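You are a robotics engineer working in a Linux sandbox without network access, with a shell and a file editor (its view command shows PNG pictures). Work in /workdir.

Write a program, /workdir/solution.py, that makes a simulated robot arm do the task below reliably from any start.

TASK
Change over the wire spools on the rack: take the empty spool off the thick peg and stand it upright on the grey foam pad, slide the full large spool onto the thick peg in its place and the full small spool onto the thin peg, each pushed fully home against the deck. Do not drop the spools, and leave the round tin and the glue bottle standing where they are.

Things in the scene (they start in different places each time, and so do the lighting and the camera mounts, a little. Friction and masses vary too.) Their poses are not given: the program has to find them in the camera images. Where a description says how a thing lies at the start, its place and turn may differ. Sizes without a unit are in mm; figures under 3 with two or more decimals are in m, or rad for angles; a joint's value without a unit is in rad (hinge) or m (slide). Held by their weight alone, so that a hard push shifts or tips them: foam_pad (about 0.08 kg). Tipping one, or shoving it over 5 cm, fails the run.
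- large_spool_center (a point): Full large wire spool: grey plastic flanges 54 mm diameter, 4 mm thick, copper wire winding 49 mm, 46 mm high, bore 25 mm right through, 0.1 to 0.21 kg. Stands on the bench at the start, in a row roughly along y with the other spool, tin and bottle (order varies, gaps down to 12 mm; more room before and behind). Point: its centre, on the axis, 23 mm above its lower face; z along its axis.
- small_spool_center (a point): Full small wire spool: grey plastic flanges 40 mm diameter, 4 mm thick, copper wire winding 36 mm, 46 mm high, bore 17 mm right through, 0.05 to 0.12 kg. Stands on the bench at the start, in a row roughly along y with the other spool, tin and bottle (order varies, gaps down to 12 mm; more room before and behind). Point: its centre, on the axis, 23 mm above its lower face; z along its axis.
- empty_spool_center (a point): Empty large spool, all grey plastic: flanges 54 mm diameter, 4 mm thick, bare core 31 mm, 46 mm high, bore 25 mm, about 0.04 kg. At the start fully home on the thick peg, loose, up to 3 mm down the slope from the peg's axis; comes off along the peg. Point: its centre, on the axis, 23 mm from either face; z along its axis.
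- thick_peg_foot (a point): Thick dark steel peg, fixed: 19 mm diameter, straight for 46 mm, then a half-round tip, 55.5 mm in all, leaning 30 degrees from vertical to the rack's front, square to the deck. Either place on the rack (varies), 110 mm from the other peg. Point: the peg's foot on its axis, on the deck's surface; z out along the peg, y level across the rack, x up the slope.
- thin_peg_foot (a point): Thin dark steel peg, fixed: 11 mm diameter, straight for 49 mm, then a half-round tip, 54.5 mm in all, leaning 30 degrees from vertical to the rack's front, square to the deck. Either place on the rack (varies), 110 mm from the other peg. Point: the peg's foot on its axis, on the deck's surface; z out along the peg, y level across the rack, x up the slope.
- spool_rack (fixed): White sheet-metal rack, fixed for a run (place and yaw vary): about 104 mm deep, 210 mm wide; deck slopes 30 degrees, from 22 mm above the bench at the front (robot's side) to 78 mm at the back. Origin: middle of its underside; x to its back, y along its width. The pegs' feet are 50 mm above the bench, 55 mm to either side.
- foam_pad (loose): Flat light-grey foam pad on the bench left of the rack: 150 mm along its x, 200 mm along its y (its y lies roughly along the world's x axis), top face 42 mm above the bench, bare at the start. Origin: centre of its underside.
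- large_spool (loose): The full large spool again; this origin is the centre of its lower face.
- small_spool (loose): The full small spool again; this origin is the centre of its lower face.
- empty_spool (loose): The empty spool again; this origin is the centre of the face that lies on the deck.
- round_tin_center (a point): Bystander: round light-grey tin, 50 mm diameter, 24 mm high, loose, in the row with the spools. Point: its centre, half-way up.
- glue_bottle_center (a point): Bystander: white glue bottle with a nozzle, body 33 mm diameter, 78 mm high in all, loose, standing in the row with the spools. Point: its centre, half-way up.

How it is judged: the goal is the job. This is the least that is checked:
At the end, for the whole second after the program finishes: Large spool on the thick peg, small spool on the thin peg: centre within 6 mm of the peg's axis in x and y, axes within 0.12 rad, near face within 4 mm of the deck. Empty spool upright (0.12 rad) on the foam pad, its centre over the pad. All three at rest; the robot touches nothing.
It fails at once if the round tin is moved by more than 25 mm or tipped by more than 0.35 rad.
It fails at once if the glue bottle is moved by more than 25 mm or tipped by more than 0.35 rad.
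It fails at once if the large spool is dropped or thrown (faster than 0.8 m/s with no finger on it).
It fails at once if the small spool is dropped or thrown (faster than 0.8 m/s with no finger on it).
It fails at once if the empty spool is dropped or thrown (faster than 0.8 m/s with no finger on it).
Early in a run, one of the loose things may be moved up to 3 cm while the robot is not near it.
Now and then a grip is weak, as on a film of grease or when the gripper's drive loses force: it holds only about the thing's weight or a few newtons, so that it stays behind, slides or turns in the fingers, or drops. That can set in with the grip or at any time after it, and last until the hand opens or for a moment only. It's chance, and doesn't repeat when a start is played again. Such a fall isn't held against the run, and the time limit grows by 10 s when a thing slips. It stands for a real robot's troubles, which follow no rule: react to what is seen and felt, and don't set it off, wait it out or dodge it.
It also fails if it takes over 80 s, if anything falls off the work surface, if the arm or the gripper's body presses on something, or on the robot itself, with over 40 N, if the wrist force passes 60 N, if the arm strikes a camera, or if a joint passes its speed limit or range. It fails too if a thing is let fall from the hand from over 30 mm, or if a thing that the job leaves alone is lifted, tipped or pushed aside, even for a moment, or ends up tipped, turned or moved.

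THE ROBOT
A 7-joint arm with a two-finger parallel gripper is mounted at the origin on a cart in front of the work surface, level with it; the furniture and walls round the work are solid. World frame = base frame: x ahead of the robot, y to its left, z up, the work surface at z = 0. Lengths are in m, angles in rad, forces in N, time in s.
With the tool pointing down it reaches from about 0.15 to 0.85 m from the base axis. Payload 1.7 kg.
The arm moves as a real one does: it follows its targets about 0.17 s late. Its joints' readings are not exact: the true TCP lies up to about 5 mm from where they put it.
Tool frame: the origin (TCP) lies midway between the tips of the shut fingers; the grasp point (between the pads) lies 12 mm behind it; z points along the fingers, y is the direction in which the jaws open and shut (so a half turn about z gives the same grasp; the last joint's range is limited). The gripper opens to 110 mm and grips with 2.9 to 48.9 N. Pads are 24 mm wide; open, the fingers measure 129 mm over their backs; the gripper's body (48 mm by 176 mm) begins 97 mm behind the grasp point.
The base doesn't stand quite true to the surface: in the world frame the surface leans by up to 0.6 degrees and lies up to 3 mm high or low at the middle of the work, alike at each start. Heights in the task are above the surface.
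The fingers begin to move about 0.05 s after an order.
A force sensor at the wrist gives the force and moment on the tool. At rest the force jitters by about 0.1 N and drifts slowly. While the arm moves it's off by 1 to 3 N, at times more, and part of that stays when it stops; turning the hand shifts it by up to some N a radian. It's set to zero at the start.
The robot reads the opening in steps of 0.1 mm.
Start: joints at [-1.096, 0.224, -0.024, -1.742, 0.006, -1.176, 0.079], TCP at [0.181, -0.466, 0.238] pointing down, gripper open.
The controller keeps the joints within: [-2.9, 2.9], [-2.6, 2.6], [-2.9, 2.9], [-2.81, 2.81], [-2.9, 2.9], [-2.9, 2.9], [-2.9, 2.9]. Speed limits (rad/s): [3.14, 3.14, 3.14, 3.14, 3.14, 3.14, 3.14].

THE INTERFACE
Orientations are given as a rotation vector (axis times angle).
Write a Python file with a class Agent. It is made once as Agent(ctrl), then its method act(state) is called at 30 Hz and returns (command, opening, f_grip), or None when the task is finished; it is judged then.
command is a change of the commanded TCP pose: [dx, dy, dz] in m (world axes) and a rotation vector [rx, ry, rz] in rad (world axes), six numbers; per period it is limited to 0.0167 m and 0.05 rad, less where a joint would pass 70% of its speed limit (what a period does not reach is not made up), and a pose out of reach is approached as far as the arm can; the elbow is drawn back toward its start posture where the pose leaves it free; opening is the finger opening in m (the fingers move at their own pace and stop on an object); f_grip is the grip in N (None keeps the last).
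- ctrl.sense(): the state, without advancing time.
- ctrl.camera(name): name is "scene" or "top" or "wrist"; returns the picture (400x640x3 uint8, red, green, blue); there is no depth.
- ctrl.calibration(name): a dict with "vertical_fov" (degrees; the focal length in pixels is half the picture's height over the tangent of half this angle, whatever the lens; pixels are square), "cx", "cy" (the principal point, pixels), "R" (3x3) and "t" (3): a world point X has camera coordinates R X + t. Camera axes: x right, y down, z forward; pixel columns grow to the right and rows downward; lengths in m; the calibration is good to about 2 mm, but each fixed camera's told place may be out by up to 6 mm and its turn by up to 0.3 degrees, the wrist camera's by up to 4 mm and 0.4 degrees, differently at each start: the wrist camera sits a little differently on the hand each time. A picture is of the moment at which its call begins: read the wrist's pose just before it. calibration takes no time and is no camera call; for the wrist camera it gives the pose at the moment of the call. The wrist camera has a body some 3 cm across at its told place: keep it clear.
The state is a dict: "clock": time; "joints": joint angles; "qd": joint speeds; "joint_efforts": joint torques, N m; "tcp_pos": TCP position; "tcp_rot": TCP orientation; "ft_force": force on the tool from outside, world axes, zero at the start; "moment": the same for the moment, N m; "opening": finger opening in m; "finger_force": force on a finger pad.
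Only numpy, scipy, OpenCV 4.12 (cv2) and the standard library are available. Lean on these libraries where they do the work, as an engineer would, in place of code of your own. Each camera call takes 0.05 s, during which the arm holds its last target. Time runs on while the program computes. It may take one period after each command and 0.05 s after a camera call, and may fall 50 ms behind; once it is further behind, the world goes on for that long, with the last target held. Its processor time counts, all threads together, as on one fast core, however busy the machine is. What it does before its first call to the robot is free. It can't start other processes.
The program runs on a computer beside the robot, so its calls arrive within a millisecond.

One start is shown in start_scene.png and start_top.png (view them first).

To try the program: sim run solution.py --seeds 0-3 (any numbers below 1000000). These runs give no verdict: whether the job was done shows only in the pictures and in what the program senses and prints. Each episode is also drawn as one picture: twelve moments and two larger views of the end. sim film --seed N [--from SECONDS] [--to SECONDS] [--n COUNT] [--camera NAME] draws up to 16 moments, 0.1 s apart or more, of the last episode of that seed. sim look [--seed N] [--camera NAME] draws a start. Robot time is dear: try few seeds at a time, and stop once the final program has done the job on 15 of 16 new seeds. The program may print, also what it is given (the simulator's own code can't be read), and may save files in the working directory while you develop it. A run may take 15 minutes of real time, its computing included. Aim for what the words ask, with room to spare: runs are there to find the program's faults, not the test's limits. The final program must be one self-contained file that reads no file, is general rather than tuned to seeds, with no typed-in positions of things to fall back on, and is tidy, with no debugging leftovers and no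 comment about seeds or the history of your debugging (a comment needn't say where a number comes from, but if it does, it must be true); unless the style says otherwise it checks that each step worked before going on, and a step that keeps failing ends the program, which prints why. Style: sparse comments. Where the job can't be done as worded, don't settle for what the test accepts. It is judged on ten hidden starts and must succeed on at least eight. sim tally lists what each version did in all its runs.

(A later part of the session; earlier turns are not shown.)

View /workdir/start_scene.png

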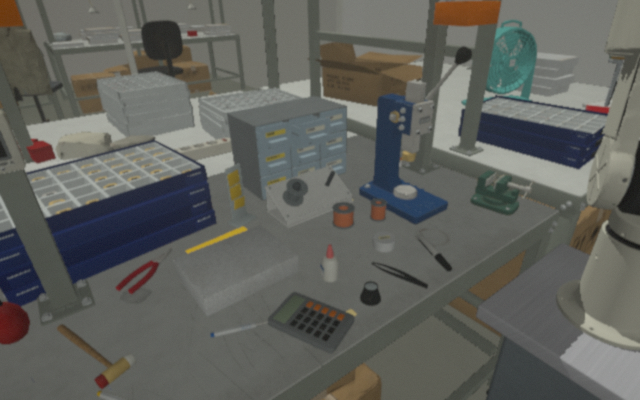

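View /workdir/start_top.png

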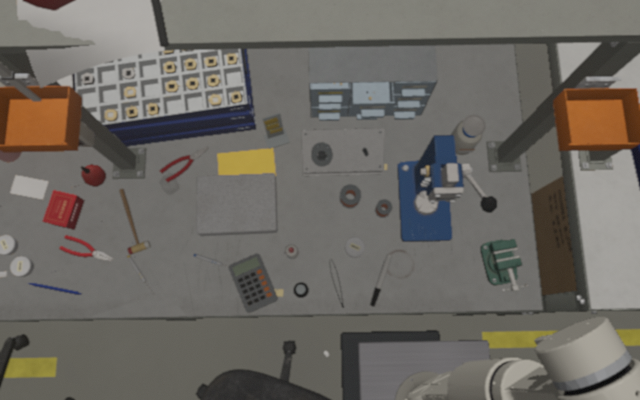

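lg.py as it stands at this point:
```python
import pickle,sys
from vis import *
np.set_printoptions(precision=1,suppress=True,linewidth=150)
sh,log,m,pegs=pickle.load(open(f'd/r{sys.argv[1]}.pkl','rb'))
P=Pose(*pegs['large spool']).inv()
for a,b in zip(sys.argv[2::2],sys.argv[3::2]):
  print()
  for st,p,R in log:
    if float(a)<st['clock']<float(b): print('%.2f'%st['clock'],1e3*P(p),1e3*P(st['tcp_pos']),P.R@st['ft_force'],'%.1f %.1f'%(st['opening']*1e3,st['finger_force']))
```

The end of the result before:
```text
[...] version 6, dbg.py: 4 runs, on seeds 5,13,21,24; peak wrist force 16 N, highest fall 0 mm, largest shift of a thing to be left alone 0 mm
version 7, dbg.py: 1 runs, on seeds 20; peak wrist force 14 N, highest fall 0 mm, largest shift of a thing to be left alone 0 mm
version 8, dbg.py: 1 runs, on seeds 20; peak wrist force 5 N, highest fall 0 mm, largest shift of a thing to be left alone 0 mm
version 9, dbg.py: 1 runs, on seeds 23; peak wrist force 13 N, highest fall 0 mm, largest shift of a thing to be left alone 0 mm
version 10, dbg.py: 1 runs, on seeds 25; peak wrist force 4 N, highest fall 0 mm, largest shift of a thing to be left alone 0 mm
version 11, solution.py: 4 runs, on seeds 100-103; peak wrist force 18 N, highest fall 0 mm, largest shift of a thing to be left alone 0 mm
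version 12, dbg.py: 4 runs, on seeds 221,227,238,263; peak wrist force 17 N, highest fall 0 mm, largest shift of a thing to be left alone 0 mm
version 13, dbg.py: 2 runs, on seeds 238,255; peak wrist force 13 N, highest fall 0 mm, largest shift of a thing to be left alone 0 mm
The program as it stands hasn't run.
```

View /workdir/m.png

```bash
cd /workdir && sed -n 696,775p solution.py; cat hook.py sheet.py; python3 lg.py 255 42 46
```

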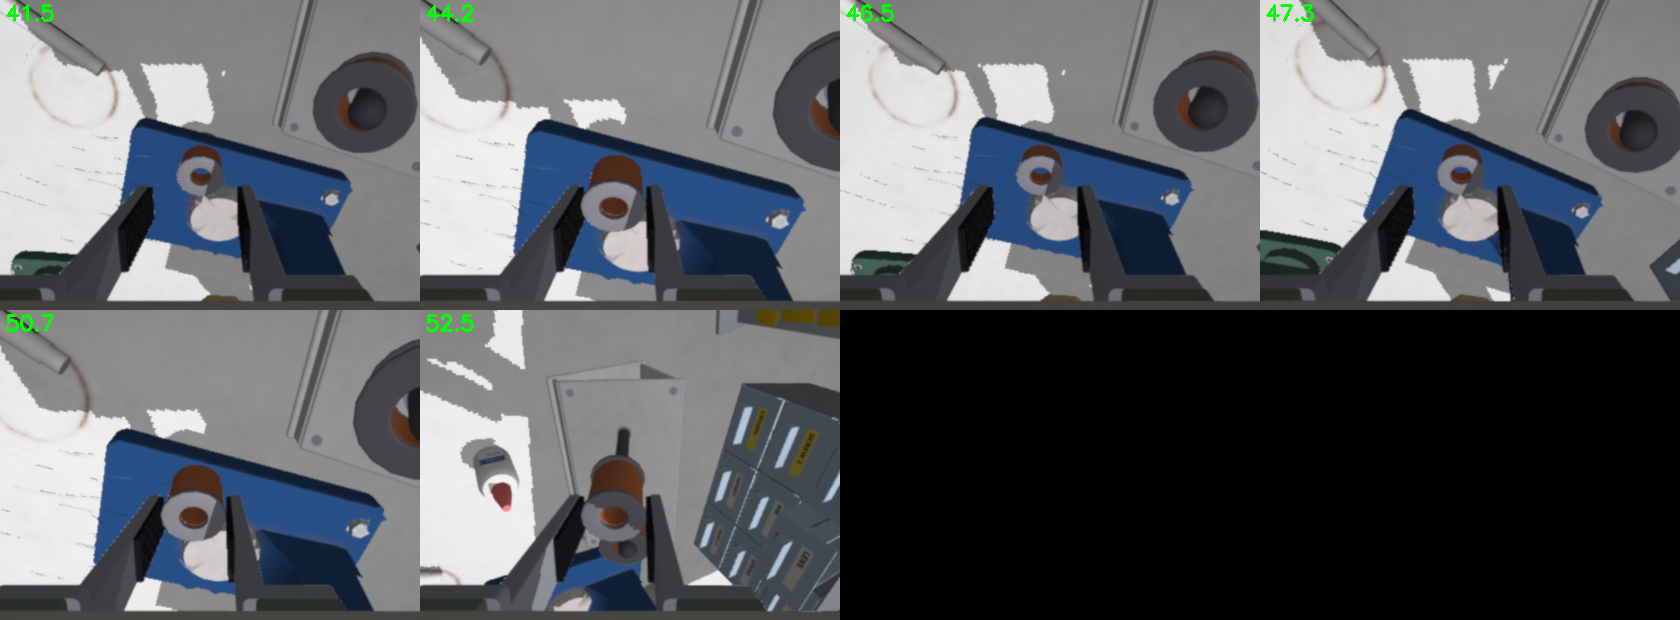

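```text
        try:
            return next(self.job, None)
        except Trouble as trouble:
            self.report(f"Giving up: {trouble}.")
            return None

    def report(self, text):
        print(f"{self.state['clock']:5.1f} s  {text}")

    def peg(self, spool):
        return self.thin if spool is SMALL else self.thick

    def pad_spot(self, spool):
        """The empty spool's place on the pad, or the place beside it where a full one may be regripped."""
        left = self.foam.R[:, 1] * np.sign(self.foam.R[1, 1] + self.foam.R[0, 1])
        return Pose(self.foam(PAD_SIZE[2] * Z) + (0.015 if spool is EMPTY else -0.06) * left)

    # ---- looking

    def survey(self, way_in, peek=False):
        """Pictures from the lookouts, right to left; a peek adds one of what the open fingers hide by the press."""
        self.opening = FULL_OPEN
        order = 1 if way_in.p[1] < LOOKOUTS[1][1] else -1
        shots, peeks, via = [], [], [way_in]
        for p in LOOKOUTS[::order]:
            yield from self.move(*via, Pose(p, FLIP), speed=0.4, blend=0.18)
            shots.append(self.shoot())
            via = []
            if peek and p == LOOKOUTS[0]:
                yield from self.jaws(0.01)
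                peeks.append(self.shoot())
                self.opening = FULL_OPEN
        return shots[::order] + peeks

    def find_fixtures(self):
        shots = yield from self.survey(WAY_IN if self.target.p[1] < WAY_IN.p[1] else raised(self.target, 0.17))
        self.calibrate(shots)
        views = [self.view(shot) for shot in shots]
        yaws = np.arange(-0.2, 0.21, 0.04)
        self.foam, share = find_foam(views[1:], *FOAM_AREA, np.r_[yaws, yaws + np.pi / 2])
        if share < 0.3:
            raise Trouble("the foam pad was not found")
        self.press = find_press(views[0], *PRESS_AREA)
        if self.press is None:
            raise Trouble("the press, which the hand must keep clear of, was not found")
        thick, side, share = find_rack(views[:2], *RACK_AREA)
        if share < 0.35:
            raise Trouble("the rack with the empty spool was not found")
        # Measured again with the hand tilted as for loading, so that the arm's own errors cancel.
        self.thick, self.thin = thick, thick @ Pose(side * PEG_GAP * Y)
        views = []
        for pose in (thick @ Pose((side * PEG_GAP / 2 - 0.005) * Y) @ grasp().along(-0.10),
                     self.plan(EMPTY).hand.along(-HOVER)):
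            yield from self.move(pose)
            views.append(self.view())
        self.thick, share = fit(views, partial(rack_outline, side), thick, [0.004, 0.004, 0.004, 0, 0, 0.03])
        self.thin = self.thick @ Pose(side * PEG_GAP * Y)
        if share < SURE:
            raise Trouble("the rack does not look right from close by")

    def find_loose(self, lost=None):
        """Surveys what stands in the row; a lost spool is also sought on its peg, on the pad and on its side."""
        shots = yield from self.survey(raised(self.target, 0.17), peek=True)
        views = [self.view(shot) for shot in shots]
        foam, share = find_foam(views[1:3], self.foam.p, 0.036, self.foam.yaw + np.arange(-2, 3) * 0.04)
        if share > SURE:
            self.foam = foam
        if lost and self.seen_on_peg(views[:2], lost):
            self.on_peg.add(lost)
        options = {key: sightings(views, key, [Pose(ROW_AREA[0])], ROW_AREA[1])
                   for key in (LARGE, SMALL, "bottle", "tin") if key not in self.on_peg}
        if EMPTY in self.loose:
            options[EMPTY] = sightings(views[1:3], EMPTY, [self.loose[EMPTY]], 0.035, 1)
        if lost and lost not in self.on_peg:
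            options[lost] = []
            for centre, half in (FALL_AREA, (self.foam(PAD_SIZE[2] * Z), 0.1)):
                lying = [lying_pose(centre + lost.flange * Z, a) for a in np.arange(12) * np.pi / 12]
                for poses in ([Pose(centre)], lying):
                    options[lost] += sightings(views, lost, poses, half, 3)
        for key, seen in assign(options).items():


import pickle, time, os
np.set_printoptions(precision=3, suppress=True)
_A = Agent
class Agent(_A):
    def __init__(s, c):
        s.shots=[]; s.log=[]; super().__init__(c)
    def shoot(s):
        r=super().shoot(); s.shots.append((s.state['clock'],r[0],r[1],r[2].p,r[2].R,r[3])); return r
    def act(s, st):
        s.log.append((st,s.target.p,s.target.R)); r=None
        try:
            r=super().act(st); return r
        finally:
            if r is None or len(s.log)%450==449 and os.path.exists('/workdir/d/often'): pickle.dump((s.shots,s.log,s.mount and (s.mount.p,s.mount.R),s.thick and {'large spool':(s.thick.p,s.thick.R),'small spool':(s.thin.p,s.thin.R)}),open('/workdir/d/last.pkl','wb'))
import pickle,sys,cv2,numpy as np
sh=pickle.load(open(f'd/r{sys.argv[1]}.pkl','rb'))[0]
a,b=(float(sys.argv[2]),float(sys.argv[3])) if len(sys.argv)>2 else (0,999)
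ims=[cv2.putText(s[1][40:350,100:520,::-1].copy(),'%.1f'%s[0],(5,20),0,.7,(0,255,0),2) for s in sh if a<=s[0]<=b]
while len(ims)%4: ims.append(0*ims[0])
cv2.imwrite('m.png',np.vstack([np.hstack(ims[i:i+4]) for i in range(0,len(ims),4)]))

42.02 [-88.3 -83.8  64.3] [-79.9 -78.3  79.6] [1.  0.5 0.9] 54.0 0.0
42.05 [-89.  -84.3  63. ] [-82.  -79.7  76.1] [ 0.6 -0.7 -0. ] 54.0 0.0
42.08 [-89.4 -84.6  62.2] [-84.  -81.1  72.9] [-0.3  0.1  0.2] 54.0 0.0
42.12 [-89.6 -84.7  61.9] [-85.9 -82.3  70.1] [-0.5  0.2 -0.8] 54.0 0.0
42.15 [-89.6 -84.8  61.8] [-87.4 -83.3  67.8] [ 0.7 -0.6 -0.2] 54.0 0.0
42.18 [-89.6 -84.8  61.8] [-88.5 -84.1  66. ] [ 0.   0.1 -0.4] 54.0 0.0
42.22 [-89.6 -84.8  61.8] [-89.2 -84.6  64.6] [-0.3  1.   0.2] 54.0 0.0
42.25 [-89.6 -84.8  61.8] [-89.5 -85.   63.7] [-0.6  0.3  0.1] 54.0 0.0
42.28 [-89.6 -84.8  61.8] [-89.6 -85.1  63.1] [-0.  -0.1  0.4] 54.0 0.0
42.32 [-89.6 -84.8  61.8] [-89.6 -85.2  62.7] [0.3 0.2 0.4] 54.0 0.0
42.35 [-89.6 -84.8  61.8] [-89.5 -85.2  62.5] [ 0.5 -0.2  0.4] 54.0 0.0
42.38 [-89.6 -84.8  61.8] [-89.4 -85.1  62.3] [0.2 0.1 0.6] 54.0 0.0
42.42 [-89.6 -84.8  61.8] [-89.4 -85.1  62.1] [ 0.2 -0.2  0.6] 54.0 0.0
42.45 [-89.6 -84.8  61.8] [-89.5 -85.1  62. ] [-0.1  0.   0.8] 54.0 0.0
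42.48 [-89.7 -84.8  61.6] [-89.6 -85.1  61.9] [0.1 0.2 0.6] 54.0 0.0
42.52 [-90.  -85.   61.1] [-89.7 -85.1  61.8] [0.1 0.1 0.4] 54.0 0.0
42.55 [-90.3 -85.2  60.5] [-89.7 -85.1  61.8] [0.2 0.2 0.4] 54.0 0.0
42.58 [-90.8 -85.5  59.6] [-89.7 -85.1  61.6] [0.2 0.1 0.5] 54.0 0.0
42.62 [-91.4 -85.9  58.4] [-89.8 -85.1  61.4] [-0.3  0.2  0.5] 54.0 0.0
42.65 [-92.1 -86.4  57.1] [-89.7 -85.2  61.2] [-0.2  0.   0.6] 54.0 0.0
42.68 [-92.8 -86.9  55.7] [-89.7 -85.3  60.8] [-0.  -0.1  0.7] 54.0 0.0
42.72 [-93.5 -87.4  54.3] [-89.9 -85.5  60.1] [-0.1  0.1  0.7] 54.0 0.0
42.75 [-94.3 -87.9  52.8] [-90.2 -85.8  59.3] [-0.2  0.7  0.7] 54.0 0.0
42.78 [-95.  -88.3  51.4] [-90.8 -86.2  58.2] [0.2 0.8 1. ] 54.0 0.0
42.82 [-95.8 -88.8  50. ] [-91.5 -86.7  57. ] [0.2 0.7 0.9] 54.0 0.0
42.85 [-96.5 -89.3  48.6] [-92.3 -87.1  55.7] [-0.   0.4  0.8] 54.0 0.0
42.88 [-97.2 -89.8  47.2] [-93.1 -87.7  54.3] [-0.1 -0.   0.6] 54.0 0.0
42.92 [-98.  -90.3  45.8] [-94.  -88.2  52.9] [ 0.1 -0.2  0.8] 54.0 0.0
42.95 [-98.7 -90.8  44.4] [-94.8 -88.7  51.4] [0.5 0.  0.5] 54.0 0.0
42.98 [-99.4 -91.3  42.9] [-95.6 -89.2  50. ] [0.1 0.8 0.7] 54.0 0.0
43.02 [-100.2  -91.8   41.5] [-96.4 -89.7  48.6] [-0.5 -0.2 -0.3] 54.0 0.0
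43.05 [-100.9  -92.2   40.1] [-97.2 -90.2  47.1] [-0.  -0.4  0.4] 54.0 0.0
43.08 [-101.1  -92.4   39.8] [-98.  -90.7  45.7] [-0.1 -0.8 -0.2] 54.0 0.0
43.12 [-101.1  -92.4   39.8] [-98.7 -91.2  44.3] [-0.5  0.1  0.4] 54.0 0.0
43.15 [-101.1  -92.4   39.8] [-99.4 -91.7  43.1] [-0.2  0.5  0.4] 54.0 0.0
43.18 [-101.1  -92.4   39.8] [-100.1  -92.1   42.1] [-0.5  0.4  0.1] 54.0 0.0
43.22 [-101.1  -92.4   39.8] [-100.6  -92.4   41.4] [-0.5  0.8 -0.2] 54.0 0.0
43.25 [-101.1  -92.4   39.8] [-100.9  -92.6   40.9] [-0.1  0.5 -0. ] 54.0 0.0
43.28 [-101.1  -92.4   39.8] [-101.   -92.7   40.5] [-0.1  0.4 -0. ] 54.0 0.0
43.32 [-101.1  -92.4   39.8] [-101.   -92.7   40.3] [-0.1  0.3  0.2] 54.0 0.0
43.35 [-101.1  -92.4   39.8] [-100.9  -92.7   40.2] [ 0.   0.5 -0.1] 54.0 0.0
43.38 [-101.1  -92.4   39.8] [-100.9  -92.7   40.1] [-0.   0.2  0.3] 54.0 0.0
43.42 [-101.1  -92.4   39.8] [-100.9  -92.7   40. ] [0.2 0.4 0.4] 53.4 0.0
43.45 [-101.1  -92.4   39.8] [-100.9  -92.7   40. ] [-0.   0.5  0.2] 50.5 0.0
43.48 [-101.1  -92.4   39.8] [-101.   -92.7   39.9] [0.2 0.4 0.2] 46.4 0.0
43.52 [-101.1  -92.4   39.8] [-101.   -92.7   39.9] [0.1 0.3 0.2] 41.7 0.0
43.55 [-101.1  -92.4   39.8] [-101.   -92.7   39.9] [0.7 1.2 2.2] 39.9 20.0
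43.58 [-101.1  -92.4   39.8] [-101.   -92.7   39.8] [1.2 1.1 3.7] 39.9 20.0
43.62 [-101.   -92.4   40. ] [-100.9  -92.7   39.8] [1.5 1.2 4.4] 39.9 20.0
43.65 [-100.7  -92.4   40.5] [-100.9  -92.8   39.8] [1.1 0.9 3.9] 39.9 20.0
43.68 [-100.3  -92.4   41.2] [-100.9  -92.8   39.8] [0.7 0.5 2.3] 39.9 20.0
43.72 [-99.8 -92.4  42.1] [-100.9  -92.7   39.8] [-0.   0.1 -0.2] 39.9 20.0
43.75 [-99.1 -92.4  43.2] [-100.9  -92.6   39.9] [-0.3  0.1 -0.5] 39.9 20.0
43.78 [-98.3 -92.4  44.6] [-100.8  -92.5   40.3] [-0.7  0.6 -0.3] 39.9 20.0
43.82 [-97.4 -92.4  46.2] [-100.8  -92.6   40.9] [-0.4 -0.1 -0.2] 39.9 20.0
43.85 [-96.4 -92.4  48. ] [-100.6  -92.6   41.8] [-0.5  0.4 -0.8] 39.9 20.0
43.88 [-95.4 -92.4  49.7] [-100.5  -92.8   42.9] [-0.4  0.3 -1.4] 39.9 20.0
43.92 [-95.1 -92.4  50.2] [-100.1  -92.9   44.2] [-0.9  0.1 -0.6] 39.9 20.0
43.95 [-95.1 -92.4  50.2] [-99.4 -92.9  45.7] [-0.5  0.3 -0.5] 39.9 20.0
43.98 [-95.1 -92.4  50.2] [-98.4 -92.9  47. ] [-0.4  0.6 -0.3] 39.9 20.0
44.02 [-95.1 -92.4  50.2] [-97.3 -92.9  48.1] [-0.3 -0.   0.1] 39.9 20.0
44.05 [-95.1 -92.4  50.2] [-96.4 -92.8  48.9] [-0.5  0.4  0.1] 39.9 20.0
44.08 [-95.1 -92.4  50.2] [-95.7 -92.7  49.4] [-0.1  0.1 -0.2] 39.9 20.0
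44.12 [-95.1 -92.4  50.2] [-95.3 -92.6  49.8] [-0.1  0.4 -0.1] 39.9 20.0
44.15 [-95.1 -92.4  50.2] [-95.2 -92.6  50. ] [-0.1 -0.2 -0. ] 39.9 20.0
44.18 [-95.1 -92.4  50.2] [-95.1 -92.6  50.2] [ 0.  -0.2 -0.1] 39.9 20.0
44.22 [-95.1 -92.4  50.2] [-95.2 -92.6  50.2] [-0.1 -0.  -0.2] 39.9 20.0
44.30 [-95.2 -92.4  49.9] [-95.2 -92.7  50.3] [-0.3 -0.  -0.2] 39.9 20.0
44.33 [-95.5 -92.4  49.5] [-95.1 -92.7  50.3] [-0.3  0.1 -0.4] 39.9 20.0
44.37 [-95.9 -92.4  48.8] [-95.1 -92.7  50.2] [-0.1  0.1 -0.4] 39.9 20.0
44.40 [-96.3 -92.4  48.1] [-95.1 -92.7  50.2] [-0.1 -0.  -0.1] 39.9 20.0
44.43 [-96.7 -92.4  47.3] [-95.1 -92.7  50.1] [-0.4 -0.  -0.4] 39.9 20.0
44.47 [-97.1 -92.4  46.6] [-95.  -92.7  50. ] [-0.4 -0.2 -0.3] 39.9 20.0
44.50 [-97.6 -92.4  45.9] [-94.7 -92.6  49.6] [-0.1  0.  -0.5] 39.9 20.0
44.53 [-98.  -92.4  45.2] [-94.6 -92.5  49. ] [ 0.2 -0.3 -0.4] 39.9 20.0
44.57 [-98.4 -92.4  44.5] [-94.7 -92.4  48.3] [ 0.1 -0.1  0.2] 39.9 20.0
44.60 [-98.8 -92.4  43.7] [-95.1 -92.4  47.6] [ 0.3  0.2 -0.1] 39.9 20.0
44.63 [-99.2 -92.4  43. ] [-95.7 -92.4  46.9] [ 0.   0.5 -0.6] 39.9 20.0
44.67 [-99.6 -92.4  42.3] [-96.4 -92.5  46.1] [-0.   0.2 -0.4] 39.9 20.0
44.70 [-100.1  -92.4   41.6] [-97.  -92.5  45.4] [ 0.4  0.1 -0.3] 39.9 20.0
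44.73 [-100.5  -92.4   40.8] [-97.7 -92.6  44.6] [-0.3  0.3  0.4] 39.9 20.0
44.77 [-100.9  -92.4   40.1] [-98.2 -92.6  43.9] [-0.4  0.5  0.1] 39.9 20.0
44.80 [-101.1  -92.4   39.8] [-98.8 -92.6  43.2] [-0.2 -0.   0.1] 39.9 20.0
44.83 [-101.1  -92.4   39.8] [-99.3 -92.6  42.4] [-0.4  0.4 -0.2] 39.9 20.0
44.87 [-101.1  -92.4   39.8] [-99.7 -92.7  41.7] [-0.5  0.2  0.1] 39.9 20.0
44.90 [-101.1  -92.4   39.8] [-100.2  -92.7   41.2] [-0.4  0.3 -0.2] 39.9 20.0
44.93 [-101.1  -92.4   39.8] [-100.5  -92.7   40.8] [ 0.   0.1 -0.4] 39.9 20.0
44.97 [-101.1  -92.4   39.8] [-100.7  -92.7   40.5] [-0.3  0.  -0.4] 39.9 20.0
45.00 [-101.1  -92.4   39.8] [-100.8  -92.7   40.3] [-0.4  0.  -0.2] 40.4 0.8
45.03 [-101.1  -92.4   39.8] [-100.8  -92.7   40.2] [-0.2 -0.1  0.4] 43.3 0.0
45.07 [-101.1  -92.4   39.8] [-100.8  -92.7   40.1] [-0.1 -0.3  0.4] 47.5 0.0
45.10 [-101.1  -92.4   39.8] [-100.7  -92.7   40.1] [-0.1 -0.   0.5] 50.7 0.0
45.13 [-101.1  -92.4   39.8] [-100.7  -92.7   40. ] [0.2 0.2 0.3] 52.4 0.0
45.17 [-101.1  -92.4   39.8] [-100.8  -92.7   40. ] [-0.  -0.2  0.4] 53.2 0.0
45.20 [-101.1  -92.4   39.8] [-100.8  -92.7   40. ] [-0.1 -0.   0.6] 53.6 0.0
45.23 [-101.1  -92.4   39.8] [-100.9  -92.7   39.9] [-0.  -0.1  0.6] 53.8 0.0
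45.27 [-100.9  -92.2   40.1] [-100.9  -92.7   39.9] [0.  0.1 0.4] 53.9 0.0
45.30 [-100.5  -92.    40.9] [-101.   -92.7   39.9] [0.2 0.1 0.6] 54.0 0.0
45.33 [-99.9 -91.5  42.2] [-101.   -92.7   39.9] [-0.1 -0.   0.4] 54.0 0.0
45.37 [-98.8 -90.8  44.2] [-101.   -92.6   39.9] [-0.  -0.2  0.1] 54.0 0.0
45.40 [-97.3 -89.9  47. ] [-100.9  -92.5   40.1] [ 0.4  0.1 -0.2] 54.0 0.0
45.43 [-95.5 -88.7  50.4] [-101.   -92.5   40.9] [ 0.2 -0.1  0.2] 54.0 0.0
45.47 [-93.5 -87.4  54.3] [-101.   -92.5   42.2] [-0.1 -0.6  0.3] 54.0 0.0
45.50 [-91.4 -85.9  58.4] [-100.7  -92.3   44.2] [-0.6 -0.9  0.9] 54.0 0.0
45.53 [-89.2 -84.5  62.7] [-99.8 -91.8  46.6] [-0.  -1.1 -0.2] 54.0 0.0
45.57 [-87.  -83.   66.9] [-98.2 -90.9  49.5] [-0.6 -0.5  0.2] 54.0 0.0
45.60 [-84.7 -81.5  71.2] [-96.1 -89.7  52.7] [-0.5 -0.3 -0.3] 54.0 0.0
45.63 [-82.5 -80.1  75.4] [-93.7 -88.4  56.3] [ 0.1  0.4 -0.1] 54.0 0.0
45.67 [-80.4 -78.6  79.6] [-91.3 -86.9  60.1] [-0.3  0.   0.7] 54.0 0.0
45.70 [-78.3 -77.3  83.5] [-89.  -85.4  64. ] [ 0.   0.1 -0. ] 54.0 0.0
45.73 [-76.5 -76.1  87. ] [-86.7 -83.9  68.1] [ 0.4 -0.   0.5] 54.0 0.0
45.77 [-74.9 -75.   90. ] [-84.4 -82.5  72.1] [-0.1  0.1  0.7] 54.0 0.0
45.80 [-73.8 -74.3  92.2] [-82.2 -81.1  76.1] [1.  0.8 0.8] 54.0 0.0
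45.83 [-73.1 -73.8  93.6] [-80.1 -79.7  79.9] [0.7 1.2 0.4] 54.0 0.0
45.87 [-72.6 -73.5  94.4] [-78.1 -78.4  83.4] [0.3 1.5 1. ] 54.0 0.0
45.90 [-72.4 -73.4  94.8] [-76.4 -77.3  86.4] [-0.4  0.7  0.4] 54.0 0.0
45.93 [-72.4 -73.3  94.9] [-74.9 -76.3  88.9] [0.2 0.6 0.7] 54.0 0.0
45.97 [-72.4 -73.3  94.9] [-73.8 -75.5  90.8] [-0.3  0.9  0.8] 54.0 0.0
```

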